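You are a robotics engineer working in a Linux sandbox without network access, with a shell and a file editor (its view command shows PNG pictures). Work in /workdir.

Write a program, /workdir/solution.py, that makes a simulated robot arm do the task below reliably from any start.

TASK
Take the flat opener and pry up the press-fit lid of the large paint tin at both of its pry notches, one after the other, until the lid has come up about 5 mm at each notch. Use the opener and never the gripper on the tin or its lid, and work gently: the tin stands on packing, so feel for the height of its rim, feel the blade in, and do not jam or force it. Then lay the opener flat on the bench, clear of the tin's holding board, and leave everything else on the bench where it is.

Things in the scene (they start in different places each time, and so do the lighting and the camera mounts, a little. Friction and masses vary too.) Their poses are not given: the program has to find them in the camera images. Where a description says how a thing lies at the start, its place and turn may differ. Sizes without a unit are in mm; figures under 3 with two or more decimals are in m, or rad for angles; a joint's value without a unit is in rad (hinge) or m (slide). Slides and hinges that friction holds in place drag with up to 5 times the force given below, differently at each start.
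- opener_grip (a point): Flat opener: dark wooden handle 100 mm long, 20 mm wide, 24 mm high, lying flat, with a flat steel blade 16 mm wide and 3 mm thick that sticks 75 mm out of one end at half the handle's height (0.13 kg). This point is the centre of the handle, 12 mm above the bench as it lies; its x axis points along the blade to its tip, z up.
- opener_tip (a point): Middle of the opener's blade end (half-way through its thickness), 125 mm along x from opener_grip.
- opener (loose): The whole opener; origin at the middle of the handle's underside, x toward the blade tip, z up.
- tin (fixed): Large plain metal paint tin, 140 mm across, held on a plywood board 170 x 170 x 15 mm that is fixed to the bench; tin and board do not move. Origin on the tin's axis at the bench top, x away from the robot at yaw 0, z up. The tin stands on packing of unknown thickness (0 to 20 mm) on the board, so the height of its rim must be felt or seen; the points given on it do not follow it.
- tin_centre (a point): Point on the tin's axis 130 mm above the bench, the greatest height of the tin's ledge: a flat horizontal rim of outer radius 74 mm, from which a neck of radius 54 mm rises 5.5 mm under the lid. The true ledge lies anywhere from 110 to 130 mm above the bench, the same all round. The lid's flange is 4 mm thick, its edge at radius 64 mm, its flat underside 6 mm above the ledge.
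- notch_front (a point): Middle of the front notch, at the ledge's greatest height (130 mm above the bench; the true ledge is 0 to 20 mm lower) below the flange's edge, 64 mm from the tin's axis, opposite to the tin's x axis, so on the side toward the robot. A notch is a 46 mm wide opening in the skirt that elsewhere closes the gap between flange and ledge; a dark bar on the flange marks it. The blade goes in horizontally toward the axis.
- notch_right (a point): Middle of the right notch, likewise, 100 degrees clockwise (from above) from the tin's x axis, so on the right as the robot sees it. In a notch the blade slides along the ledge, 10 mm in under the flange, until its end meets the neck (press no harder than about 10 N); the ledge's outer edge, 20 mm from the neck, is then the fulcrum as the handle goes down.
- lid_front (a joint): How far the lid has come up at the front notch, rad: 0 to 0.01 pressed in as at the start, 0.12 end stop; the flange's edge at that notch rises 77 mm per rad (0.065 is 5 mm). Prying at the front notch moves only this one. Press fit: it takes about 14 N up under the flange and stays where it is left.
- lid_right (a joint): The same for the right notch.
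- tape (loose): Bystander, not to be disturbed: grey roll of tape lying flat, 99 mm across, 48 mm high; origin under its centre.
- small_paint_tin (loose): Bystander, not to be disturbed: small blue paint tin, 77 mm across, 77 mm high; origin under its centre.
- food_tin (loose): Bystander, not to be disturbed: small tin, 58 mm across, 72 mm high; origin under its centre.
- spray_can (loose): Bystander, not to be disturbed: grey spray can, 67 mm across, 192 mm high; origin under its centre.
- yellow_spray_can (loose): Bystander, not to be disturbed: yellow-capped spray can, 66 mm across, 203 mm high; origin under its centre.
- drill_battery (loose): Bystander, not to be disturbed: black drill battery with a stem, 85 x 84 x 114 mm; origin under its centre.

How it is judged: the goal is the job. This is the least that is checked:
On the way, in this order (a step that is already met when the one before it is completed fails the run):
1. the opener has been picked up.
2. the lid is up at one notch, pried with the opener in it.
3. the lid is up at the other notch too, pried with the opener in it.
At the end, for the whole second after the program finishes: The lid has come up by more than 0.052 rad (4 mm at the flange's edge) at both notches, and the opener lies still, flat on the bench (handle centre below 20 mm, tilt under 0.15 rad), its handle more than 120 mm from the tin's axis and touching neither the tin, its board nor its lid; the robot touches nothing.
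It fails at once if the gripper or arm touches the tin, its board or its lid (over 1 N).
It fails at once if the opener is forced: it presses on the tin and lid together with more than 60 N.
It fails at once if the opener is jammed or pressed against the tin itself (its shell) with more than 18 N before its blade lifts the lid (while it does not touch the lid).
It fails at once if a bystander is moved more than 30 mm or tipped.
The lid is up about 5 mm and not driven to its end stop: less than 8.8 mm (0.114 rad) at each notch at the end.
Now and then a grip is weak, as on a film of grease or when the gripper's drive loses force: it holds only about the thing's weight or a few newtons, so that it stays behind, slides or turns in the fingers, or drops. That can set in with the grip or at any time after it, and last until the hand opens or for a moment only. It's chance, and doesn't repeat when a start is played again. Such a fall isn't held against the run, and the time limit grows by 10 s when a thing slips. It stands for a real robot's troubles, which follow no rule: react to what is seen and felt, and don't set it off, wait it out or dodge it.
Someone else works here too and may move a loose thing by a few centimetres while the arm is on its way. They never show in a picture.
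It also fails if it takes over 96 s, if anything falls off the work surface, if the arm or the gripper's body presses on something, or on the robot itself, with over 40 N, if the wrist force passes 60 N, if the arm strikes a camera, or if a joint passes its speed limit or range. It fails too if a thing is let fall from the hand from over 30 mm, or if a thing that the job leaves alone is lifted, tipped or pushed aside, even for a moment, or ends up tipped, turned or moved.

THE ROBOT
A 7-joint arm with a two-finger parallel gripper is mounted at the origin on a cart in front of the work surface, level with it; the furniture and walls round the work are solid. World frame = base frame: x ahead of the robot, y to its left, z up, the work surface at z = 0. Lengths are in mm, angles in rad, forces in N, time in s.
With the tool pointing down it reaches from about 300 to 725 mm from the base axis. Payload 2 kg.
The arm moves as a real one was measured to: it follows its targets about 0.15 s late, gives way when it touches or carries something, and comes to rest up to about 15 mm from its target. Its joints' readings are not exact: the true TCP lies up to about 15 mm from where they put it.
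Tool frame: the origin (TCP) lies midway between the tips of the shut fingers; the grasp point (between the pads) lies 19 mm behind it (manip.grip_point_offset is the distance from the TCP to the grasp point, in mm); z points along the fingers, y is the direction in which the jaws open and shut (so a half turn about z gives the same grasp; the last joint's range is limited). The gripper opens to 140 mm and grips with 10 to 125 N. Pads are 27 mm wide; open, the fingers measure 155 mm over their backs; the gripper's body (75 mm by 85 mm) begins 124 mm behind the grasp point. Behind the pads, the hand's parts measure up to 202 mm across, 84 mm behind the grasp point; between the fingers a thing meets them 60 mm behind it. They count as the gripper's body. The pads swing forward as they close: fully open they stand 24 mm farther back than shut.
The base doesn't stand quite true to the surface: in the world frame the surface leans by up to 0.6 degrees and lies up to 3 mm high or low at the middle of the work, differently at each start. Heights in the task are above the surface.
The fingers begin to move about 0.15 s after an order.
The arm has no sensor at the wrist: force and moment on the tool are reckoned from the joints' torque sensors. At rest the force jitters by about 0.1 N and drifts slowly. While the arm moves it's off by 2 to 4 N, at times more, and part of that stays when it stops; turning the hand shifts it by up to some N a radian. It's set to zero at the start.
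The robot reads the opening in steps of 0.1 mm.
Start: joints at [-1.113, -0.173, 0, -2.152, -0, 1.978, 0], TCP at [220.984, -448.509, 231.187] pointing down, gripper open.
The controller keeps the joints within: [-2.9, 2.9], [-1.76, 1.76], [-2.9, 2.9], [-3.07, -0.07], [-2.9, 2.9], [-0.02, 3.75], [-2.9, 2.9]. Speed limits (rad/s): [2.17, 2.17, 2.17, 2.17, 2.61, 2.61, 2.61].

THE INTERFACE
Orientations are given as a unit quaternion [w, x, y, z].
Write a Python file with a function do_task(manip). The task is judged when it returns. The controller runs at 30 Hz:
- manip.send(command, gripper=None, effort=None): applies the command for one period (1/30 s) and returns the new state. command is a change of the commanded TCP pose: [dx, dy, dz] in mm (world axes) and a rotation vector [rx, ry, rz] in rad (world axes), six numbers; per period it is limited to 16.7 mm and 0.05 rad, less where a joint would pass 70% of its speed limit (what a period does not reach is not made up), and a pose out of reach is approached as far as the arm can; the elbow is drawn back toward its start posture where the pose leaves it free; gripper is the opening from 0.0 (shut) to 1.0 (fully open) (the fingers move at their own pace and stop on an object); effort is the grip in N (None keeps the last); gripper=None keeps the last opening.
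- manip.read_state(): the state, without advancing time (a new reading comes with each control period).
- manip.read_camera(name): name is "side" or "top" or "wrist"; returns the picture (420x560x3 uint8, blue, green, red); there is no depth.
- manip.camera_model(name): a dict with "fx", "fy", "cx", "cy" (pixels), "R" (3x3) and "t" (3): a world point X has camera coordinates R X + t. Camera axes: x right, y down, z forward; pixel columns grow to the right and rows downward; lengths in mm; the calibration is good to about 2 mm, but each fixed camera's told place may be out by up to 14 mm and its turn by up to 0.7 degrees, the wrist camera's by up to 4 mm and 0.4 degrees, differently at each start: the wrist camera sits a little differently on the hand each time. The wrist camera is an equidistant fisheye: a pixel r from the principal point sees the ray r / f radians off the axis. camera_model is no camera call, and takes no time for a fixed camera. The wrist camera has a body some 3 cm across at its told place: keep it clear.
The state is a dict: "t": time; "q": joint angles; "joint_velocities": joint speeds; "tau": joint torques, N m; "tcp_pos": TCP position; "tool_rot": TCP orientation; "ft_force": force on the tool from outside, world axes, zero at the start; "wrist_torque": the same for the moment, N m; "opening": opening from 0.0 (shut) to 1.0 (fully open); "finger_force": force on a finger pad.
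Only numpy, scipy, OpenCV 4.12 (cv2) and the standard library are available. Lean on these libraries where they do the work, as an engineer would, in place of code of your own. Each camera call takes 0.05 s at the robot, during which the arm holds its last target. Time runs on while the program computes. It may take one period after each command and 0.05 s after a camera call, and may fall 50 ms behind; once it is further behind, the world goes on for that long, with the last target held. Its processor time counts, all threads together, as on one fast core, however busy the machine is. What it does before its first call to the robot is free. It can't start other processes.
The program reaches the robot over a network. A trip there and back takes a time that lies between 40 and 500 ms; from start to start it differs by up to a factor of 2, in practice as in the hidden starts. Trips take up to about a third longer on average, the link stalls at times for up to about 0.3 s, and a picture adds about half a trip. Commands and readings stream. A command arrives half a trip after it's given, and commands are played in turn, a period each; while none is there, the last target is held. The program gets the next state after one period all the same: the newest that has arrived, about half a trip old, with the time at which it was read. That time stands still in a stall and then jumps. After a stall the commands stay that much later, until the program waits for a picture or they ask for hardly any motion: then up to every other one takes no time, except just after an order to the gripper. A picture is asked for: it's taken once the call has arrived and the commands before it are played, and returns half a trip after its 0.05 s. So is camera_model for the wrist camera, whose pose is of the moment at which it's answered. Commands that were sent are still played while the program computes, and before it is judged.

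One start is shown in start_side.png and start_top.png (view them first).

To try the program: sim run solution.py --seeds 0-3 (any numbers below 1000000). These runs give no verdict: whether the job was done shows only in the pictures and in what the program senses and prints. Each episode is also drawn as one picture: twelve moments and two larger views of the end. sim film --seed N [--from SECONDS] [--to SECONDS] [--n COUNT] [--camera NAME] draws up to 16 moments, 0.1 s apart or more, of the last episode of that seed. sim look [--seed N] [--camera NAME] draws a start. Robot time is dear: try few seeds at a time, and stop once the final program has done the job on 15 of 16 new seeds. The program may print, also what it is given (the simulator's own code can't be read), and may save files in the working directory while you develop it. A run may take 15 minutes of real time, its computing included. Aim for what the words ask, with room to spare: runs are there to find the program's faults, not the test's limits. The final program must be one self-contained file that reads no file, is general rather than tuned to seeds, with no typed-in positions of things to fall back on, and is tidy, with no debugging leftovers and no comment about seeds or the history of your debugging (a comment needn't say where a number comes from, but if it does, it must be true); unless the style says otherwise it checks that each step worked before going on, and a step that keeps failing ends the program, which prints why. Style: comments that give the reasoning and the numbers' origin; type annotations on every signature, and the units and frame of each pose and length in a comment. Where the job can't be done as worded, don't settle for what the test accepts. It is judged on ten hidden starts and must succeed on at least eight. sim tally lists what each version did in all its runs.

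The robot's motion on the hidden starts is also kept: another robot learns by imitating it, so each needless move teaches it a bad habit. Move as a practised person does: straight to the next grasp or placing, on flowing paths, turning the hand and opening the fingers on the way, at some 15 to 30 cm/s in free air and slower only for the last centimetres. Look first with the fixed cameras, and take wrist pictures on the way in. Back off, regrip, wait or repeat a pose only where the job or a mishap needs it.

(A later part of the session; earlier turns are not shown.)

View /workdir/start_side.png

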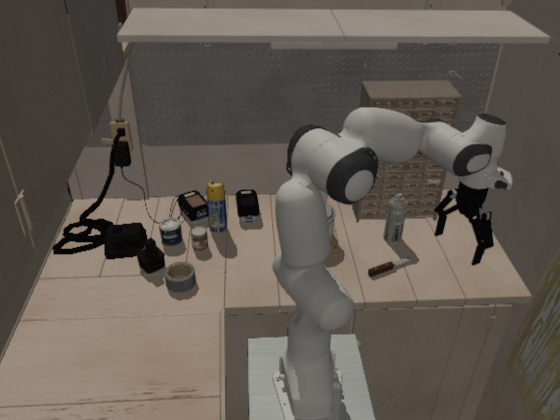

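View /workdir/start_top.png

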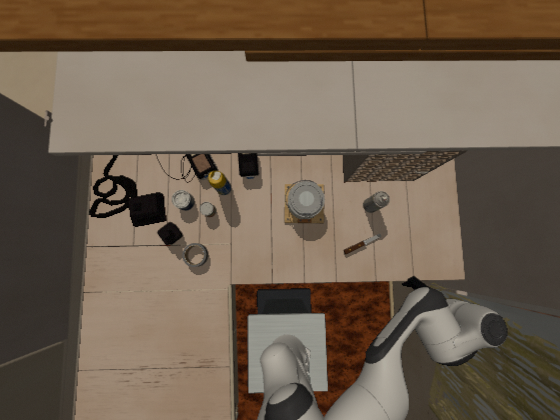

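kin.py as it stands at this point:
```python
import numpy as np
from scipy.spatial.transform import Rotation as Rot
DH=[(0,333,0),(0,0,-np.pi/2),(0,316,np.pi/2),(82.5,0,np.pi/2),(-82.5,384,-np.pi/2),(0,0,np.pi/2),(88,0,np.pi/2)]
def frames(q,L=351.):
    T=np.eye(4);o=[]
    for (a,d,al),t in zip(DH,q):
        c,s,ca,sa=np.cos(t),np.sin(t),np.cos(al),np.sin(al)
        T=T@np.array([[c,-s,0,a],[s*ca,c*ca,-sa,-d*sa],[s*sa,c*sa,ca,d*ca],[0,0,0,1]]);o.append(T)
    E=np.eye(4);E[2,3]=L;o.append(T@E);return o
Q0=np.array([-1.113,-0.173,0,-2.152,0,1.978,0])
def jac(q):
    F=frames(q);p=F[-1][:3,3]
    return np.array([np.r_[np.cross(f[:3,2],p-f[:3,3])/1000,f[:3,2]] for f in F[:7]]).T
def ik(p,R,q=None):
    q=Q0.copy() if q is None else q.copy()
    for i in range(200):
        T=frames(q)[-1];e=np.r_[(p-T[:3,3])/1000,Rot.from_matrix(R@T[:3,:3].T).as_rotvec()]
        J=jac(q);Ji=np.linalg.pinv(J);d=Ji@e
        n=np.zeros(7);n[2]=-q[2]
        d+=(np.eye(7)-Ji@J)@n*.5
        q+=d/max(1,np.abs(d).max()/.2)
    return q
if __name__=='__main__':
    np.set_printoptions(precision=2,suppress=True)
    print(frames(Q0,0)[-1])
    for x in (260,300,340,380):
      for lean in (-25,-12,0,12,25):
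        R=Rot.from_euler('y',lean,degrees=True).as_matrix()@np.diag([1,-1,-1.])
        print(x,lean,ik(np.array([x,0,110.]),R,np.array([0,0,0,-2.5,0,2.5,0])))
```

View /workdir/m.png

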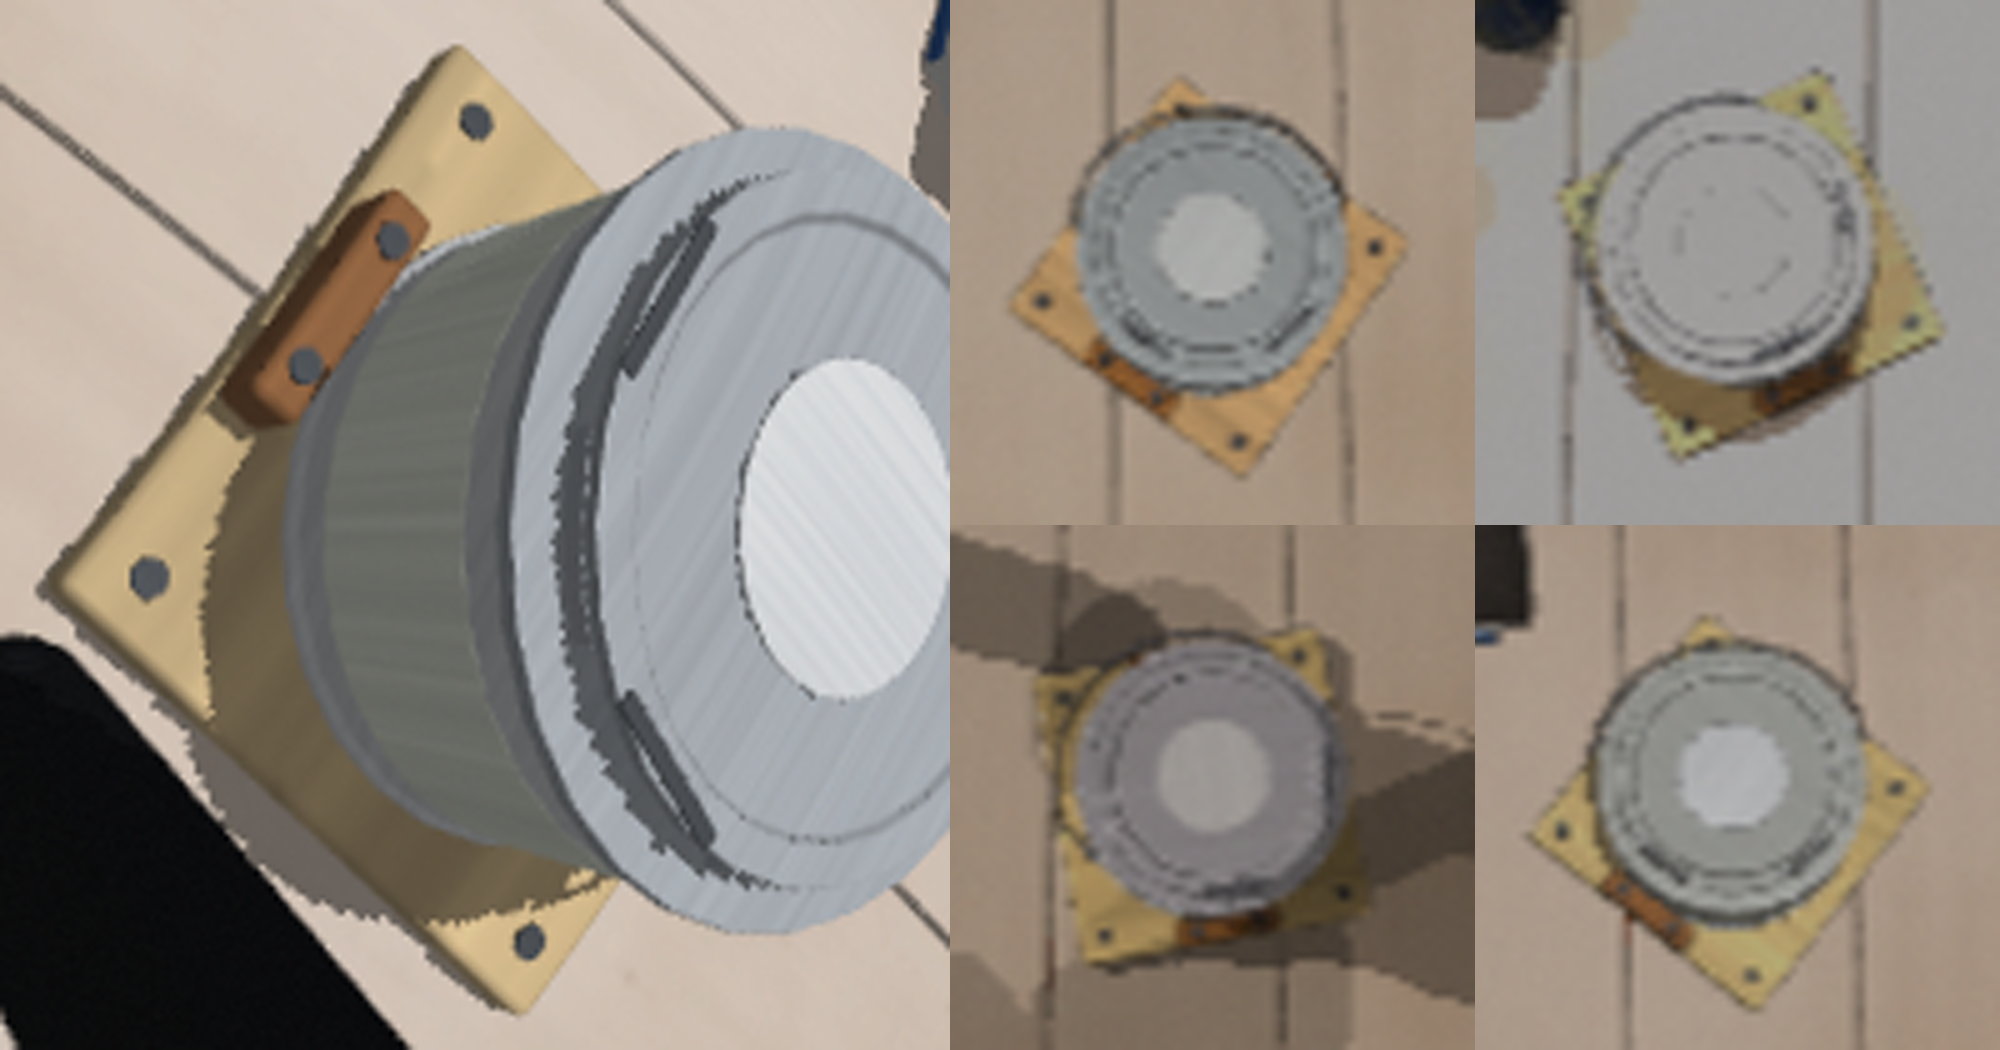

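```bash
cd /workdir; cat > per.py <<'E'
from __future__ import annotations
from dataclasses import dataclass
from typing import Any, Callable
import cv2
import numpy as np
from scipy.optimize import least_squares
from scipy.spatial.transform import Rotation

Array = np.ndarray
LEDGE_R=74.0; BOARD_HALF=85.0; BOARD_TOP=15.0; HANDLE_HALF=np.array([50.,10.,12.]);CAN_R=33.5;CAN_H=192.
UP=np.array([0,0,1.])
class Failure(Exception):pass
def heading(yaw):
    return np.stack([np.cos(yaw), np.sin(yaw), np.zeros_like(yaw)], -1)
def wrap(a): return (a+np.pi)%(2*np.pi)-np.pi

class View:
    def __init__(self, image, model, fisheye):
        self.model, self.fisheye = model, fisheye
        self.rot, self.shift = np.asarray(model["R"], float), np.asarray(model["t"], float)
        self.eye = -self.rot.T @ self.shift
        self.image=image
        blue, green, red = cv2.split(np.log(image.astype(np.float32) + 10))
        self.light = (blue + green + red) / 3
        self.warm = red - blue
        self.red = red - green
        self.yellow = green-blue
    def project(self, points):
        cam = points @ self.rot.T + self.shift
        if self.fisheye:
            off = np.hypot(cam[..., 0], cam[..., 1]) + 1e-9
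            scale = np.arctan2(off, cam[..., 2]) / off
        else:
            scale = 1 / cam[..., 2]
        m = self.model
        return cam[..., :2] * scale[..., None] * [m["fx"], m["fy"]] + [m["cx"], m["cy"]]
    def at(self, channel, points):
        return sample(channel,self.project(points))
def sample(channel,pixels):
    grid=pixels.astype(np.float32).reshape(-1,pixels.shape[-2],2)
    return cv2.remap(channel,grid,None,cv2.INTER_LINEAR,borderMode=cv2.BORDER_REPLICATE).reshape(pixels.shape[:-1])
def plane(centre,half,step):
    x=np.arange(-half[0],half[0]+1e-6,step);y=np.arange(-half[1],half[1]+1e-6,step)
    return centre+np.stack(np.meshgrid(x,y,[0.],indexing='ij'),-1)[:,:,0]

def find_tin(top):
    grid=plane(np.array([525.,0,122.]),(225,400),3.)
    light=top.at(top.light,grid)
    gx,gy=cv2.Sobel(light,-1,0,1),cv2.Sobel(light,-1,1,0)
    # doubled-angle gradient
    g=gx+1j*gy; g=g*g/(np.abs(g)**2+0.15**2)
    k=plane(np.zeros(3),(81,81),3.);o=k[...,0]+1j*k[...,1];r=np.abs(o)
    w=((r>46)&(r<79))*(o/np.maximum(r,1))**2/np.sum((r>46)&(r<79))
    score=cv2.filter2D(g.real.astype(np.float32),-1,w.real)+cv2.filter2D(g.imag.astype(np.float32),-1,w.imag)
    i=np.unravel_index(score.argmax(),score.shape);c=grid[i]*[1,1,0]
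    s2=score.copy();s2[np.linalg.norm(grid-grid[i],axis=-1)<60]=0
    yaws=np.radians(np.arange(-70,70.1,1.5))
    along=np.r_[np.linspace(-80,-45,6),np.linspace(45,80,6)]
    def rim(h): return np.concatenate([np.c_[np.full(12,-h),along],np.c_[along,np.full(12,h)],np.c_[along,np.full(12,-h)]])
    cl=np.c_[np.full(7,-78.),np.linspace(-20,20,7)]
    cs=plane(c+BOARD_TOP*UP,(6,6),3.).reshape(-1,1,1,3)
    def put(p): return cs+p[:,:1]*heading(yaws)[:,None]+p[:,1:]*heading(yaws+np.pi/2)[:,None]
    sc=(top.at(top.yellow,put(rim(80)))-top.at(top.yellow,put(rim(91)))).mean(-1)+0.3*top.at(top.red,put(cl)+8*UP).mean(-1)
    j=np.unravel_index(sc.argmax(),sc.shape)
    return cs[j[0],0,0]*[1,1,0],yaws[j[1]],score.max(),s2.max(),sc.max()

def find_handle(view,centre,half):
    step=3.
    grid=plane(centre,half,step)
    px=view.project(grid)
    brown=np.clip(sample(view.red,px),0,.5)+np.clip(sample(view.warm,px),0,1.)/2
    n=max(brown.shape);best=(-9,None,None)
    size=int(np.hypot(*brown.shape))+1
    for yaw in np.radians(np.arange(0,180,6.)):
        M=cv2.getRotationMatrix2D(((brown.shape[1]-1)/2,(brown.shape[0]-1)/2),-np.degrees(yaw),1);M[:,2]+=(size-1)/2-(np.array(brown.shape[::-1])-1)/2
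        t=cv2.blur(cv2.warpAffine(brown,M,(size,size),borderMode=cv2.BORDER_REPLICATE),(5,11))
        ridge=t-np.maximum(np.roll(t,7,1),np.roll(t,-7,1))
        parts=np.array([np.roll(ridge,d,0) for d in (-11,0,11)])
        s=parts.min(0)+parts.mean(0)-np.maximum(np.maximum(np.roll(ridge,24,0),np.roll(ridge,-24,0)),0)
        s=cv2.warpAffine(s/2,M,brown.shape[::-1],flags=cv2.WARP_INVERSE_MAP|cv2.INTER_LINEAR)
        i=np.unravel_index(s.argmax(),s.shape)
        if s[i]>best[0]:best=(s[i],grid[i],yaw)
    return best
def blade_vote(view,c,yaw):
    x=np.linspace(58,115,12)[:,None,None];y=np.array([-18,-4,0,4,18.])[None,:,None];v=[]
    for sg in (1,-1):
        p=c*[1,1,0]+13*UP+sg*x*heading(yaw)+y*heading(yaw+np.pi/2)
        e=0
        w=view.at(view.warm,p);e=np.minimum(w[:,0],w[:,4])-w[:,1:4].mean(1)
        l=view.at(view.light,p)
        v.append(np.mean(np.clip(e,-.02,.3))+0.2*np.mean(np.clip(np.abs(np.diff(l,axis=1)).max(1),0,.2)))
    return v[0]-v[1]
def find_can(top,tin):
    grid=plane(np.array([550.,-400,0]),(200,200),5.).reshape(-1,3)
    l=top.light;g=cv2.blur(np.minimum(np.hypot(cv2.Sobel(l,-1,0,1),cv2.Sobel(l,-1,1,0)),.6),(3,3))
    away=grid-top.eye*[1,1,0];a=np.arctan2(away[:,1],away[:,0])[:,None]
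    zs=np.array([0,0,0,40,80,120,160,160,160,120,80,40.]);ang=np.array([-.7*np.pi,np.pi,.7*np.pi,np.pi/2,np.pi/2,np.pi/2,.3*np.pi,0,-.3*np.pi,-np.pi/2,-np.pi/2,-np.pi/2])
    ring=lambda r:grid[:,None]+r*heading(a+ang)+zs[:,None]*UP
    pi,po=top.project(ring(22)),top.project(ring(48))
    s=np.clip(sample(g,pi)-sample(g,po),-.3,.3)+np.clip(sample(top.red,po)-sample(top.red,pi),-.1,.1)*2+np.clip(sample(l,po)-sample(l,pi),-.3,.3)*.5
    s=s.mean(1);i=s.argmax();s2=s[np.linalg.norm(grid-grid[i],axis=1)>70].max()
    return grid[i],s[i],s2
E
cat > t1.py <<'E'
from per import *;import pickle,time,os
L,P=pickle.load(open('d/e1.pk','rb'));k0=P[0][2]
ks=P[1][2];R=ks['R'];C=-R.T@ks['t']
def ray(k,u,v): return k['R'].T@np.array([(u-k['cx'])/k['fx'],(v-k['cy'])/k['fy'],1])
cv2.imwrite('m2.png',cv2.resize(P[1][1],None,fx=2,fy=2))
o=[]
for s in range(48):
    f=f'd/st{s}.pk';side=None
    if os.path.exists(f):
        L,P=pickle.load(open(f,'rb'));v=View(P[0][1],P[0][2],False);side=View(P[1][1],P[1][2],False)
    else: v=View(cv2.imread(f'top/{s}.png'),k0,False)
    t0=time.time();c,yaw,a,b,d=find_tin(v);t1=time.time();sc,h,hy=find_handle(v,np.array([525.,-200,20]),(225,400));t2=time.time()
    vt=blade_vote(v,h,hy);vs=0
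    if side:
        s2,h2,y2=find_handle(side,h*[1,1,0]+14*UP,(100,100));vs=blade_vote(side,h2,hy+wrap(2*(y2-hy))/2)
    if vt+vs<0:hy+=np.pi
    can,cs,cs2=find_can(v,c);t3=time.time()
    print(s,c[:2],round(np.degrees(yaw)),'%.2f %.2f %.2f |'%(a,b,d),h[:2],round(np.degrees(hy)),'%.2f %.3f %.3f |'%(sc,vt,vs),can[:2],'%.2f %.2f'%(cs,cs2),'%.2f %.2f %.2f'%(t1-t0,t2-t1,t3-t2))
    im=cv2.resize(v.image,None,fx=1.35,fy=1.35)
    def ln(p,col): cv2.polylines(im,[((v.project(np.array(p))+.5)*1.35).astype(np.int32)],False,col)
    ln([c+15*UP+120*heading(yaw+np.pi/4+i*np.pi/2) for i in range(5)],(0,0,255));ln([c+120*UP,c+120*UP-100*heading(yaw)],(0,0,255));ln([h,h+125*heading(hy)],(255,0,0));ln([can,can+192*UP],(0,255,0))
    o.append(im[200:392,270:594])
cv2.imwrite('m.png',np.vstack([np.hstack(o[i:i+6]) for i in range(0,48,6)]))
E
python3 t1.py
```

View /workdir/m.png

View /workdir/m2.png

```text
0 [666. -88.] -6 0.43 0.27 0.30 | [ 474. -228.] 306 0.44 -0.228 0.000 | [ 625. -395.] 0.50 0.26 0.07 0.08 0.03
1 [654.  65.] -16 0.36 0.29 0.34 | [ 627. -237.] 270 0.51 -0.240 0.000 | [ 670. -380.] 0.45 0.22 0.06 0.09 0.03
2 [570. -52.] -31 0.38 0.32 0.31 | [ 528. -405.] 162 0.53 0.224 0.000 | [ 670. -400.] 0.47 0.23 0.06 0.09 0.03
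3 [612.  77.] 26 0.44 0.30 0.31 | [ 567. -321.] 102 0.48 0.205 0.000 | [ 650. -400.] 0.54 0.22 0.06 0.08 0.02
4 [630.  32.] -26 0.49 0.28 0.35 | [ 588. -210.] 240 0.67 -0.096 0.000 | [ 630. -390.] 0.39 0.20 0.06 0.09 0.02
5 [651.  92.] -4 0.50 0.24 0.34 | [ 468. -468.] 120 0.61 0.127 0.000 | [ 650. -420.] 0.29 0.21 0.06 0.08 0.03
6 [570. -16.] 5 0.48 0.23 0.24 | [ 477. -237.] 108 0.32 0.121 0.000 | [ 630. -455.] 0.37 0.21 0.06 0.08 0.02
7 [660. 218.] -4 0.45 0.36 0.29 | [ 522. -204.] 66 0.50 0.212 0.000 | [ 675. -370.] 0.43 0.18 0.06 0.09 0.02
8 [585.  92.] 18 0.51 0.27 0.34 | [ 618. -186.] 222 0.69 -0.079 0.001 | [ 595. -470.] 0.36 0.19 0.06 0.08 0.04
9 [585.  77.] 20 0.48 0.34 0.32 | [ 612. -279.] 258 0.62 -0.160 0.000 | [ 660. -400.] 0.29 0.23 0.06 0.09 0.02
10 [612. 128.] -18 0.38 0.29 0.27 | [ 471. -366.] 348 0.35 -0.259 0.000 | [ 665. -430.] 0.49 0.19 0.07 0.10 0.03
11 [648.  11.] -37 0.41 0.31 0.30 | [ 471. -330.] 126 0.46 0.220 0.000 | [ 615. -475.] 0.52 0.33 0.06 0.08 0.03
12 [639. 128.] 11 0.53 0.30 0.33 | [ 462. -279.] 126 0.44 0.176 0.000 | [ 630. -365.] 0.49 0.25 0.06 0.08 0.03
13 [675.  89.] -4 0.44 0.29 0.24 | [ 477. -222.] 330 0.33 -0.184 0.000 | [ 680. -455.] 0.35 0.20 0.06 0.09 0.02
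14 [573. -46.] 12 0.43 0.30 0.13 | [ 465. -417.] 108 0.46 0.228 0.140 | [ 620. -435.] 0.57 0.30 0.07 0.08 0.04
15 [651.  86.] -10 0.49 0.26 0.32 | [ 555. -225.] 210 0.34 -0.042 0.000 | [ 665. -460.] 0.25 0.18 0.06 0.08 0.02
16 [687. -79.] 6 0.47 0.31 0.31 | [ 420. -315.] 54 0.55 0.123 0.000 | [ 635. -440.] 0.45 0.24 0.06 0.08 0.03
17 [636.  23.] -1 0.45 0.33 0.26 | [ 456. -303.] 18 0.29 0.193 0.000 | [ 675. -475.] 0.42 0.21 0.06 0.08 0.02
18 [570.   2.] -36 0.38 0.24 0.29 | [ 528. -297.] 72 0.48 0.248 0.000 | [ 605. -460.] 0.53 0.29 0.06 0.08 0.02
19 [633.  11.] -38 0.44 0.26 0.31 | [ 387. -204.] 0 0.47 0.223 0.175 | [ 620. -460.] 0.53 0.26 0.06 0.08 0.04
20 [591.  62.] 16 0.40 0.24 0.19 | [516.  42.] 282 0.31 0.008 -0.013 | [ 610. -460.] 0.38 0.23 0.06 0.08 0.04
21 [639.  80.] -10 0.43 0.28 0.27 | [ 501. -144.] 258 0.30 -0.216 0.000 | [ 610. -410.] 0.52 0.30 0.06 0.08 0.02
22 [645.  11.] -10 0.49 0.34 0.32 | [ 600. -198.] 192 0.60 -0.097 0.000 | [ 630. -390.] 0.35 0.24 0.06 0.12 0.04
23 [522. -37.] 11 0.39 0.25 0.33 | [ 435. -342.] 84 0.47 0.227 0.003 | [ 605. -400.] 0.49 0.26 0.09 0.11 0.06
24 [534. 143.] 24 0.49 0.34 0.37 | [ 390. -216.] 342 0.47 -0.013 -0.055 | [ 615. -420.] 0.40 0.23 0.06 0.10 0.07
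25 [567.  62.] -4 0.39 0.23 0.22 | [ 480. -300.] 48 0.26 0.183 -0.008 | [ 610. -440.] 0.49 0.26 0.09 0.10 0.06
26 [576.  29.] 22 0.42 0.32 0.24 | [ 537. -396.] 174 0.30 0.204 0.000 | [ 640. -425.] 0.40 0.28 0.09 0.12 0.05
27 [561.  86.] 18 0.42 0.27 0.29 | [ 537. -192.] 276 0.51 -0.236 0.000 | [ 635. -405.] 0.53 0.25 0.09 0.10 0.03
28 [663.  47.] -16 0.52 0.22 0.32 | [ 513. -387.] 162 0.52 0.180 0.000 | [ 655. -420.] 0.52 0.26 0.06 0.08 0.02
29 [489.  44.] -6 0.43 0.31 0.30 | [ 570. -435.] 150 0.49 0.243 0.190 | [ 605. -360.] 0.50 0.25 0.07 0.08 0.04
30 [561. 149.] 2 0.43 0.25 0.31 | [ 582. -207.] 270 0.52 -0.210 0.000 | [ 630. -405.] 0.56 0.27 0.07 0.09 0.03
31 [546. 107.] 18 0.53 0.34 0.29 | [ 525. -237.] 78 0.50 0.258 0.000 | [ 630. -435.] 0.51 0.25 0.06 0.08 0.03
32 [549.  77.] 17 0.48 0.22 0.36 | [ 606. -135.] 234 0.68 -0.038 -0.002 | [ 660. -420.] 0.28 0.24 0.06 0.11 0.05
33 [567.  50.] 23 0.42 0.31 0.23 | [ 432. -333.] 36 0.57 0.100 0.000 | [ 595. -375.] 0.49 0.26 0.06 0.08 0.03
34 [486. 143.] 16 0.47 0.28 0.24 | [ 483. -249.] 252 0.25 -0.136 -0.031 | [ 640. -480.] 0.33 0.23 0.09 0.12 0.06
35 [645. -40.] 6 0.37 0.30 0.23 | [ 555. -426.] 48 0.26 0.206 0.000 | [ 625. -475.] 0.51 0.28 0.09 0.12 0.04
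36 [597.  80.] -6 0.53 0.26 0.25 | [ 414. -387.] 30 0.39 0.132 0.000 | [ 625. -440.] 0.38 0.21 0.08 0.12 0.04
37 [528.  11.] -19 0.43 0.32 0.27 | [ 504. -264.] 144 0.56 0.131 0.000 | [ 615. -445.] 0.48 0.24 0.08 0.09 0.03
38 [522.   5.] -19 0.39 0.37 0.30 | [ 546. -213.] 264 0.38 -0.135 0.000 | [ 605. -410.] 0.43 0.23 0.06 0.08 0.02
39 [657. 125.] 2 0.50 0.26 0.29 | [ 549. -441.] 66 0.61 0.110 0.000 | [ 670. -445.] 0.39 0.26 0.06 0.08 0.02
40 [645.  56.] -12 0.47 0.35 0.28 | [ 516. -330.] 282 0.35 -0.183 0.000 | [ 615. -470.] 0.48 0.26 0.06 0.08 0.03
41 [534.  29.] 22 0.43 0.32 0.30 | [ 477. -267.] 102 0.28 0.205 0.000 | [ 610. -380.] 0.45 0.28 0.06 0.08 0.03
42 [588.  98.] -8 0.53 0.34 0.24 | [ 540. -174.] 306 0.27 -0.148 0.000 | [ 580. -400.] 0.37 0.25 0.06 0.08 0.03
43 [ 678. -100.] 2 0.48 0.29 0.30 | [ 495. -300.] 186 0.63 -0.134 0.000 | [ 655. -435.] 0.42 0.18 0.06 0.08 0.02
44 [564.  71.] 14 0.40 0.27 0.30 | [ 612. -372.] 96 0.47 0.212 0.058 | [ 525. -480.] 0.58 0.32 0.06 0.10 0.07
45 [585.  50.] 0 0.34 0.32 0.33 | [ 495. -405.] 156 0.52 0.138 0.000 | [ 625. -410.] 0.55 0.29 0.07 0.08 0.03
46 [663. -13.] -8 0.46 0.26 0.31 | [ 531. -315.] 234 0.62 -0.134 0.000 | [ 675. -465.] 0.37 0.22 0.06 0.08 0.02
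47 [648.  83.] -10 0.53 0.38 0.33 | [ 699. -177.] 210 0.52 -0.214 0.008 | [ 675. -410.] 0.35 0.27 0.06 0.08 0.04
```

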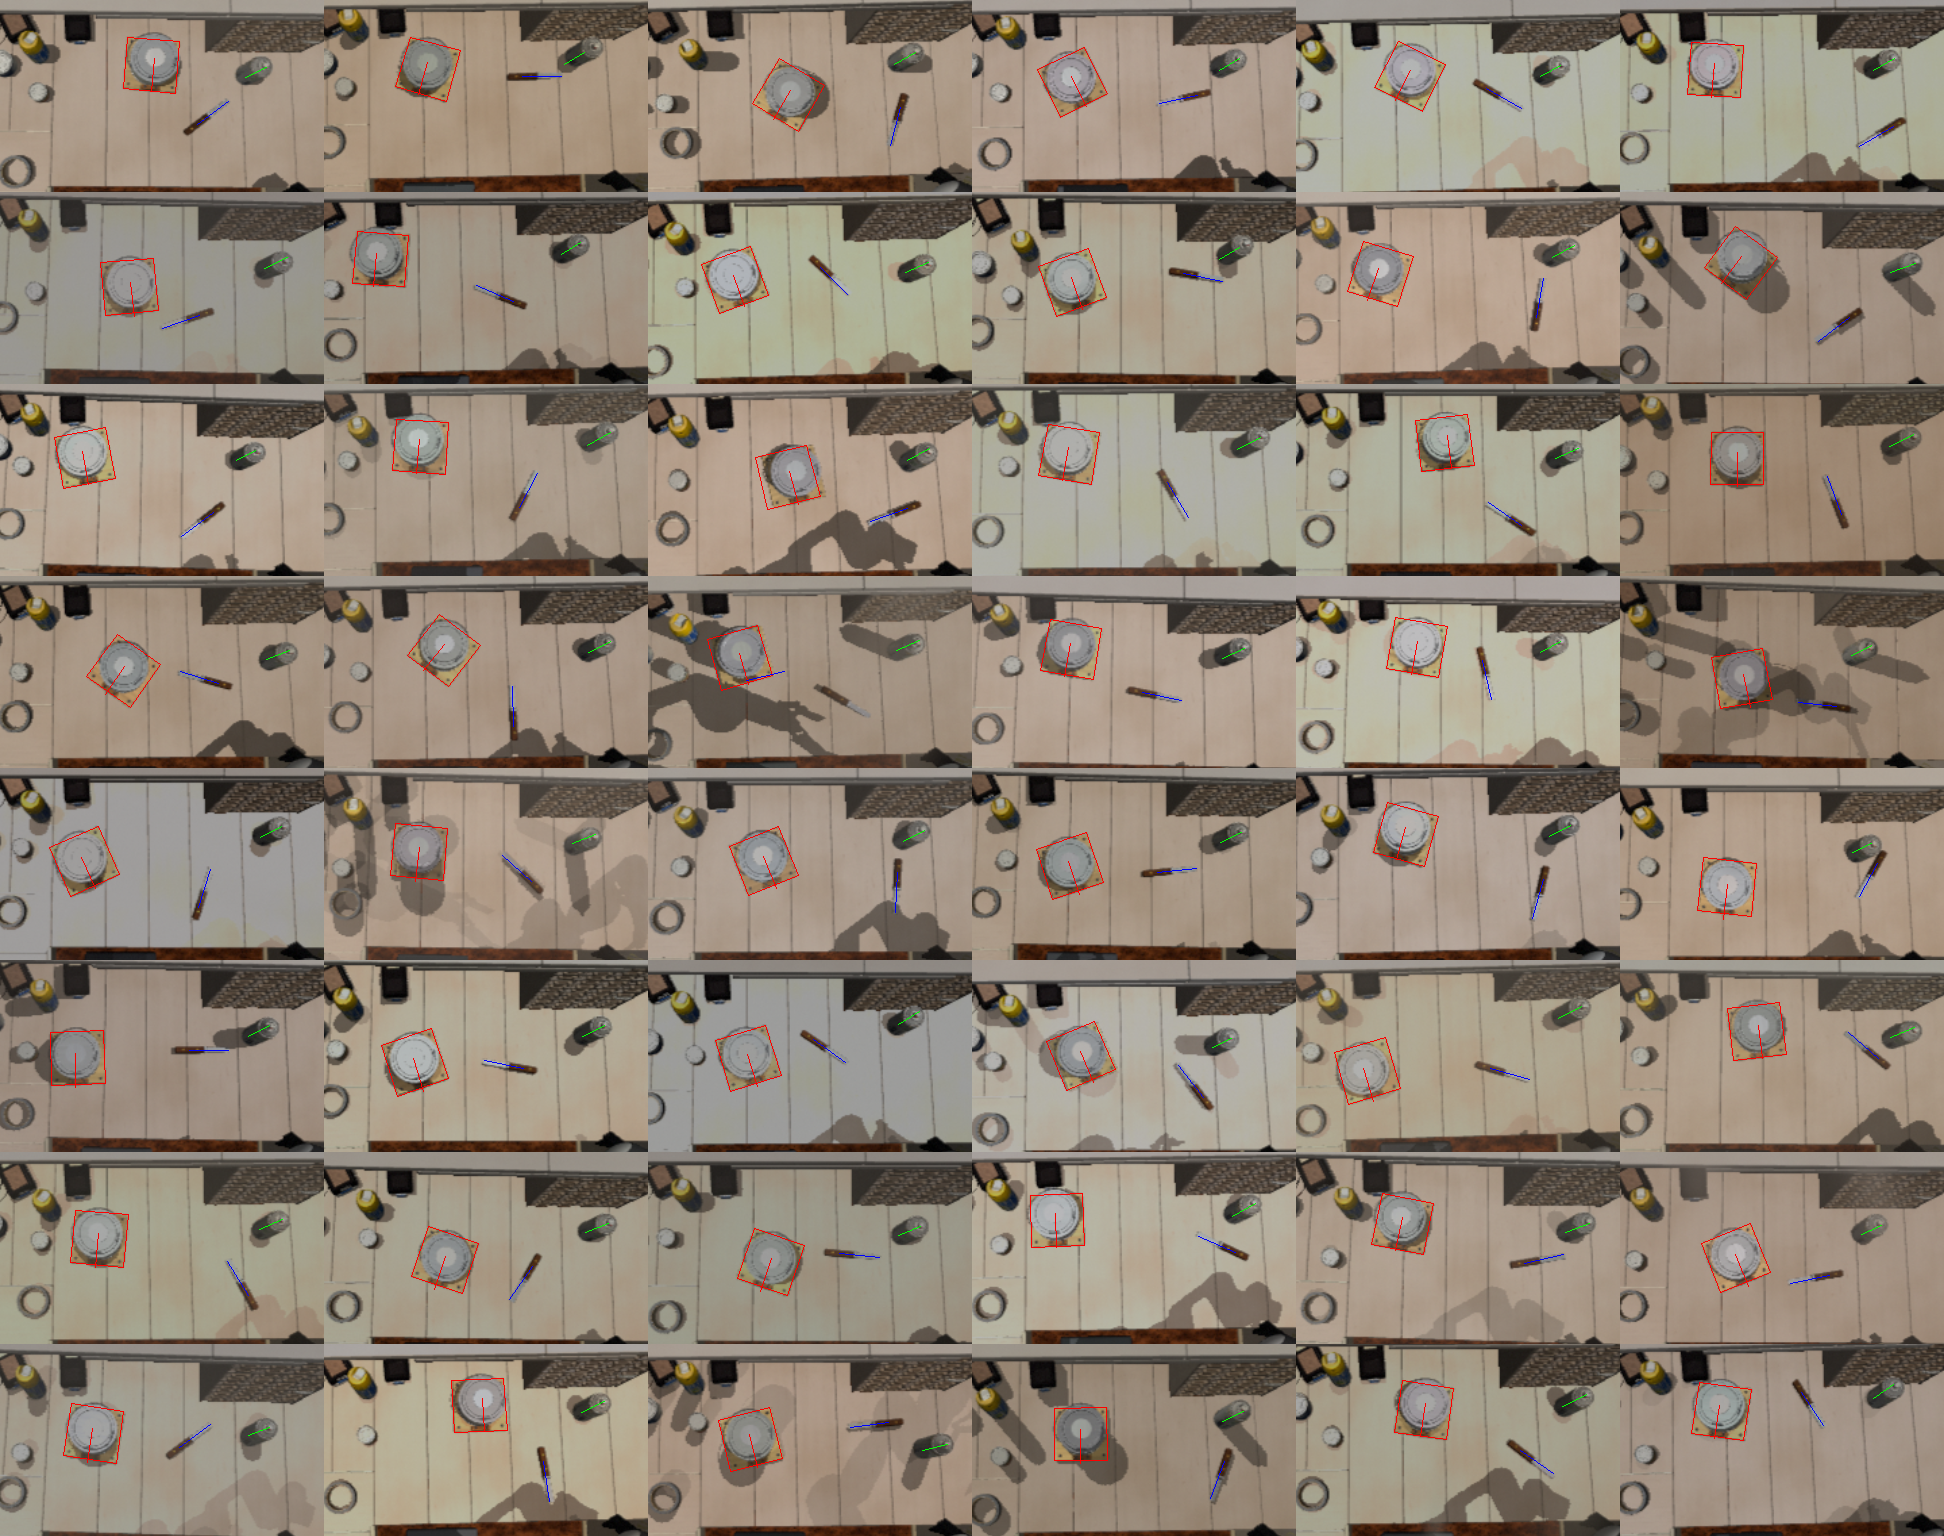

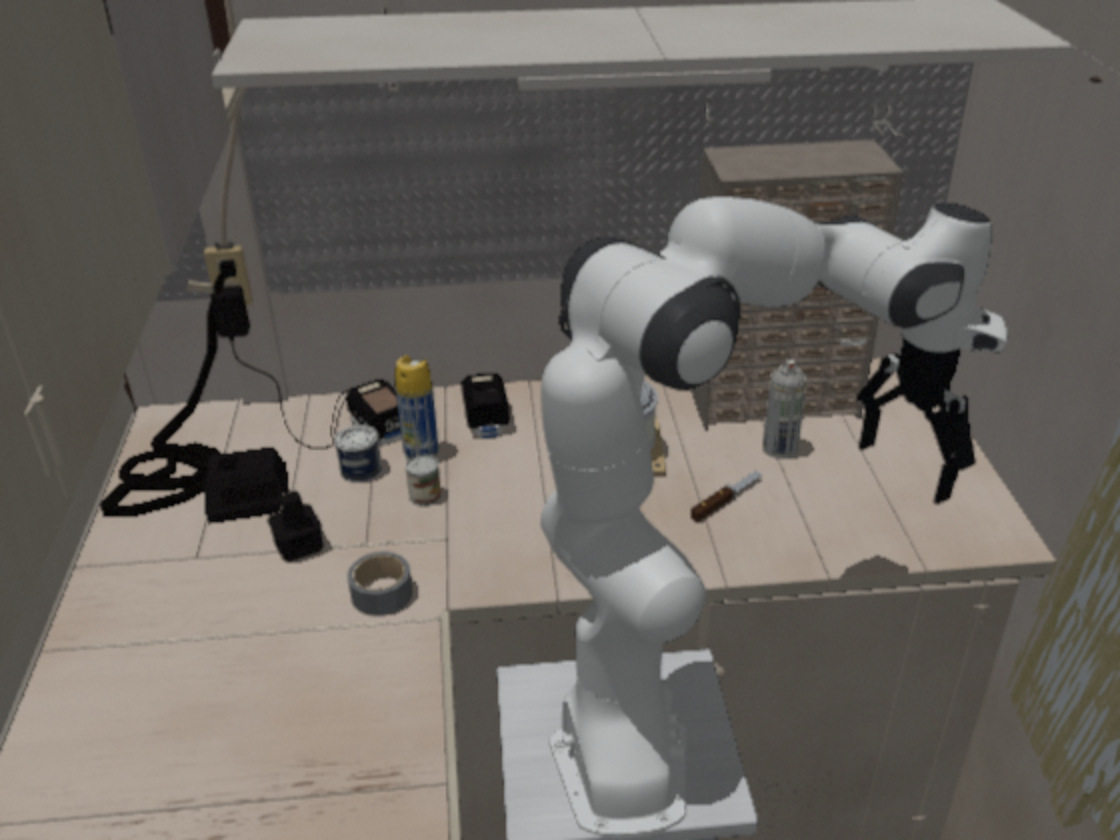

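```bash
cd /workdir; python3 - <<'E'
from per import *;import pickle
np.set_printoptions(precision=2,suppress=True)
L,P=pickle.load(open('d/e1.pk','rb'));kt,ks=P[0][2],P[1][2]
def ray(k,u,v): return -k['R'].T@k['t'],k['R'].T@np.array([(u-k['cx'])/k['fx'],(v-k['cy'])/k['fy'],1])
def onx(k,u,v,x): c,d=ray(k,u,v);return c+d*(x-c[0])/d[0]
def onz(k,u,v,z): c,d=ray(k,u,v);return c+d*(z-c[2])/d[2]
print('cab bottom',onz(ks,354,214,0),onz(ks,434,208,0),'top',onx(ks,362,91,708),onx(ks,450,86,708))
for x in (560,600,640,680): print(x,onx(ks,330,31,x),onx(kt,355,159,x), onx(ks,330,42,x+40))
for i in range(0,len(L),150):print(L[i]['q'])
v=View(P[0][1],kt,False);im=cv2.resize(P[0][1][140:420,300:560],None,fx=3,fy=3,interpolation=cv2.INTER_CUBIC)
import kin
F=kin.frames(L[0]['q'])[-1]
for p in [(0,0,-385),(100,0,-385),(0,100,-385),(0,0,-540)]:
    u=(v.project(F[:3,:3]@np.array(p,float)+F[:3,3])-[300,140])*3+1;cv2.circle(im,tuple(u.astype(int)),3,(0,0,255),-1)
v=View(P[1][1],ks,False);im2=cv2.resize(P[1][1][20:300,300:560],None,fx=3,fy=3,interpolation=cv2.INTER_CUBIC)
for p in [(0,0,-385),(100,0,-385),(0,100,-385),(0,0,-540)]:
    u=(v.project(F[:3,:3]@np.array(p,float)+F[:3,3])-[300,20])*3+1;cv2.circle(im2,tuple(u.astype(int)),3,(0,0,255),-1)
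cv2.imwrite('m.png',np.hstack([im,im2]))
E
```

View /workdir/m.png

```text
cab bottom [ 665.21 -254.91    0.  ] [ 663.77 -562.05    0.  ] top [ 708.   -266.56  471.04] [ 708.   -566.2   469.04]
560 [ 560.   -128.29  721.09] [560.   -75.04 923.37] [ 600.   -136.09  676.62]
600 [ 600.   -135.3   708.54] [ 600.   -105.64  789.09] [ 640.   -143.12  663.26]
640 [ 640.   -142.31  696.  ] [ 640.   -136.25  654.82] [ 680.   -150.15  649.9 ]
680 [ 680.   -149.32  683.45] [ 680.   -166.86  520.55] [ 720.   -157.18  636.53]
[-1.11 -0.17  0.   -2.15  0.    1.98  0.  ]
[-0.35  0.15  0.24 -2.15 -0.06  1.97 -0.06]
[-0.16  0.14  0.05 -2.18 -0.06  2.03 -0.07]
[-0.13  0.11  0.02 -2.21 -0.06  2.03 -0.07]
[-0.13  0.13  0.01 -2.19 -0.06  2.03 -0.07]
[-0.13  0.12  0.01 -2.2  -0.06  2.03 -0.07]
[-0.12  0.12  0.01 -2.2  -0.06  2.03 -0.07]
[-0.12  0.26  0.01 -2.21 -0.06  2.15 -0.07]
```

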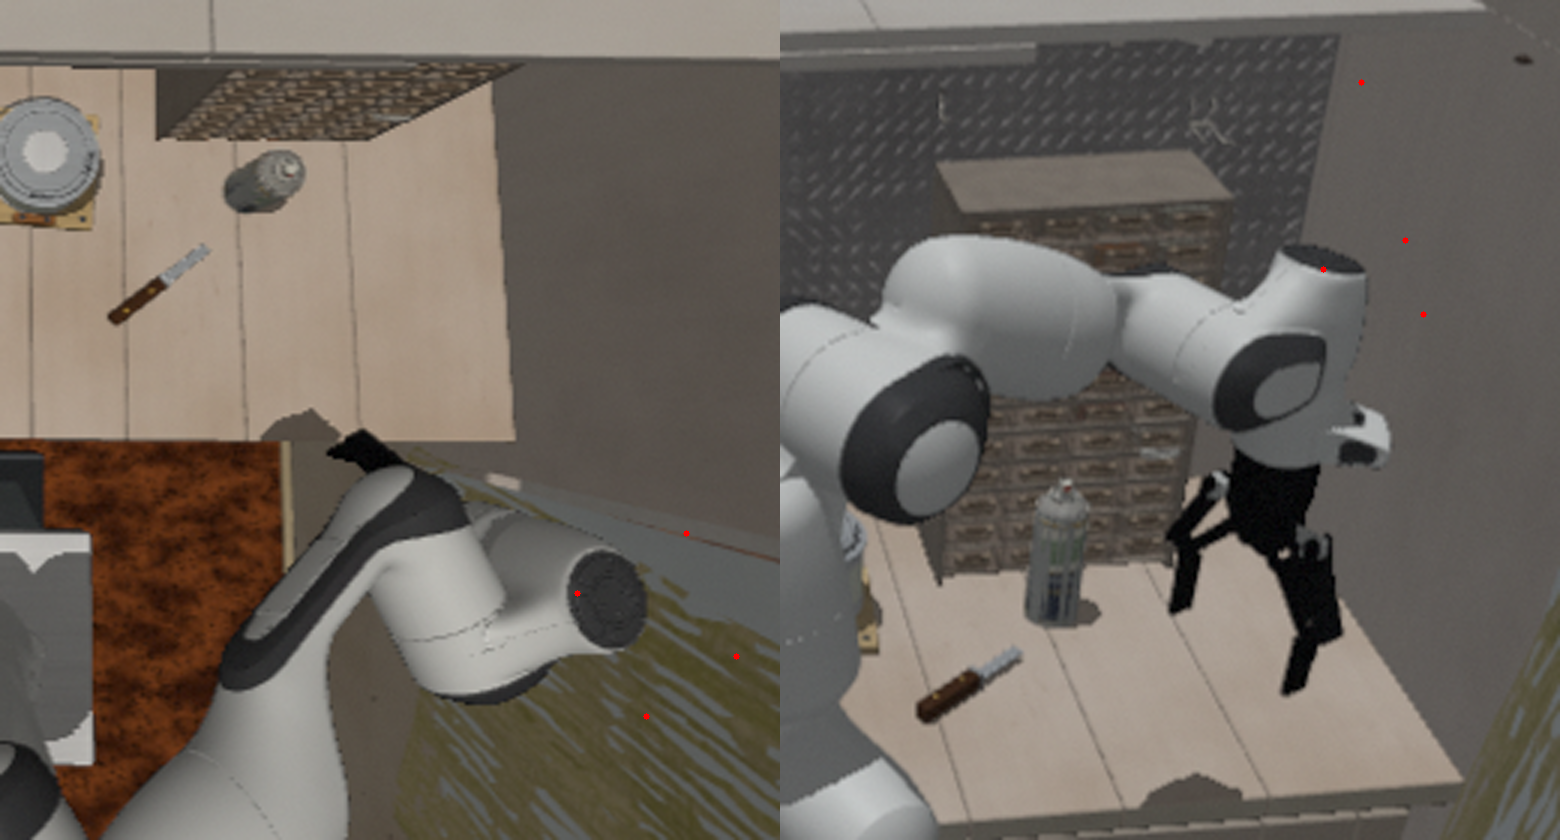

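```bash
cd /workdir; sed -i 's/^def find_handle(view,centre,half):/def find_handle(view,centre,half,tin=None):/; s/^    n=max(brown.shape);best/    ok=np.ones(brown.shape,bool) if tin is None else np.linalg.norm((grid-tin)[...,:2],axis=-1)>110\n    n=max(brown.shape);best/; s/^        i=np.unravel_index(s.argmax(),s.shape)/        s=s*ok;i=np.unravel_index(s.argmax(),s.shape)/' per.py
cat per.py lib0.py > p3.py; cat >> p3.py <<'E'
def do_task(m):
    a=A(m);top=View(*a.pic('top'),False)
    tin,psi=find_tin(top)[:2];sc,h,y=find_handle(top,np.array([525.,-200,20]),(225,400),tin)
    if blade_vote(top,h,y)<0:y+=np.pi
    q1=np.arctan2(h[1],h[0]);y=q1+wrap(y-q1);L=.25
    def settle(p,R,T,**k):
        a.go(p,R,T,**k);a.wait(.3);a.go(a.p+p-a.s['tcp_pos'],None,.3);a.wait(.3)
    settle(h+20*heading(y)+[0,0,70],hand(y,L),1.5+abs(y+1.1)*.7,gripper=.42)
    w=View(*a.pic(),True);sc,h,y2=find_handle(w,h*[1,1,0]+[0,0,24],(90,90));y+=wrap(2*(y2-y))/2
    settle(h*[1,1,0]+20*heading(y)+[0,0,10],hand(y,L),1.)
    a.wait(1,gripper=0,effort=100);a.pic();print(a.s['opening'],a.s['finger_force'])
    a.go(a.p+[0,0,170],None,1)
    b=np.radians(-125)+psi*.5
    a.go(tin+205*heading(b)+[0,0,200],hand(b+np.radians(100),L),1.2+abs(y)*.8);a.wait(.4);a.pic()
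    f='d/s_%d.pk'%int(a.pics[0][1].sum());a.save(f);print(f)
E
sim run p3.py --seeds 8,14,20,23,24,32 > o.txt; cat o.txt; python3 - <<'E'
import re,os,pickle,cv2,numpy as np
o=[]
for s,f in re.findall(r'seed (\d+): ran.*?(d/s_\d+.pk)',open('o.txt').read(),re.S):
    os.rename(f,f'd/g{s}.pk');L,P=pickle.load(open(f'd/g{s}.pk','rb'));o.append(np.hstack([P[1][1][:,140:420],P[2][1][:,180:360],P[3][1]]))
cv2.imwrite('m.png',np.vstack([np.hstack(o[i:i+2]) for i in range(0,6,2)]))
E
```

View /workdir/m.png

```text
seed 8: ran (13.18 s, 0.09 s of it while the program computed)
  peaks (forces smoothed over 0.04 s; joint_speed as a share of its limit): {'wrist_N': 4.35, 'joint_speed': 0.43}; upsets: ['opener was moved 16 mm at 2.0 s']
  printed:
    0.10714285714285712 100.39510761969723
    d/s_75472127.pk
seed 14: ran (13.59 s, 0.06 s of it while the program computed)
  peaks (forces smoothed over 0.04 s; joint_speed as a share of its limit): {'wrist_N': 8.88, 'joint_speed': 0.49}
  printed:
    0.10892857142857142 100.25850489386357
    d/s_79404498.pk
seed 20: ran (12.46 s, 0.05 s of it while the program computed)
  peaks (forces smoothed over 0.04 s; joint_speed as a share of its limit): {'wrist_N': 5.23, 'joint_speed': 0.33}; upsets: ['opener was moved 26 mm at 1.3 s']
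  printed:
    0.10803571428571428 100.58386627002619
    d/s_74638147.pk
seed 23: ran (13.11 s, 0.09 s of it while the program computed)
  peaks (forces smoothed over 0.04 s; joint_speed as a share of its limit): {'wrist_N': 13.74, 'joint_speed': 0.39}; upsets: ['opener was moved 27 mm at 1.2 s']
  printed:
    0.10892857142857142 100.83871439346467
    d/s_68236489.pk
seed 24: ran (10.8 s, 0.08 s of it while the program computed)
  peaks (forces smoothed over 0.04 s; joint_speed as a share of its limit): {'wrist_N': 5.82, 'joint_speed': 0.25}; upsets: ['opener was moved 35 mm at 1.1 s']
  printed:
    0.13660714285714284 15.506367981433868
    d/s_66742404.pk
seed 32: ran (12.47 s, 0.08 s of it while the program computed)
  peaks (forces smoothed over 0.04 s; joint_speed as a share of its limit): {'wrist_N': 6.81, 'joint_speed': 0.42}
  printed:
    0.10892857142857142 100.42295435166352
    d/s_65684625.pk
seed 8 drawn, picture: /workdir/pics/film_20_8.png
seed 14 drawn, picture: /workdir/pics/film_20_14.png
seed 20 drawn, picture: /workdir/pics/film_20_20.png
seed 23 drawn, picture: /workdir/pics/film_20_23.png
seed 24 drawn, picture: /workdir/pics/film_20_24.png
seed 32 drawn, picture: /workdir/pics/film_20_32.png
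6 run
```

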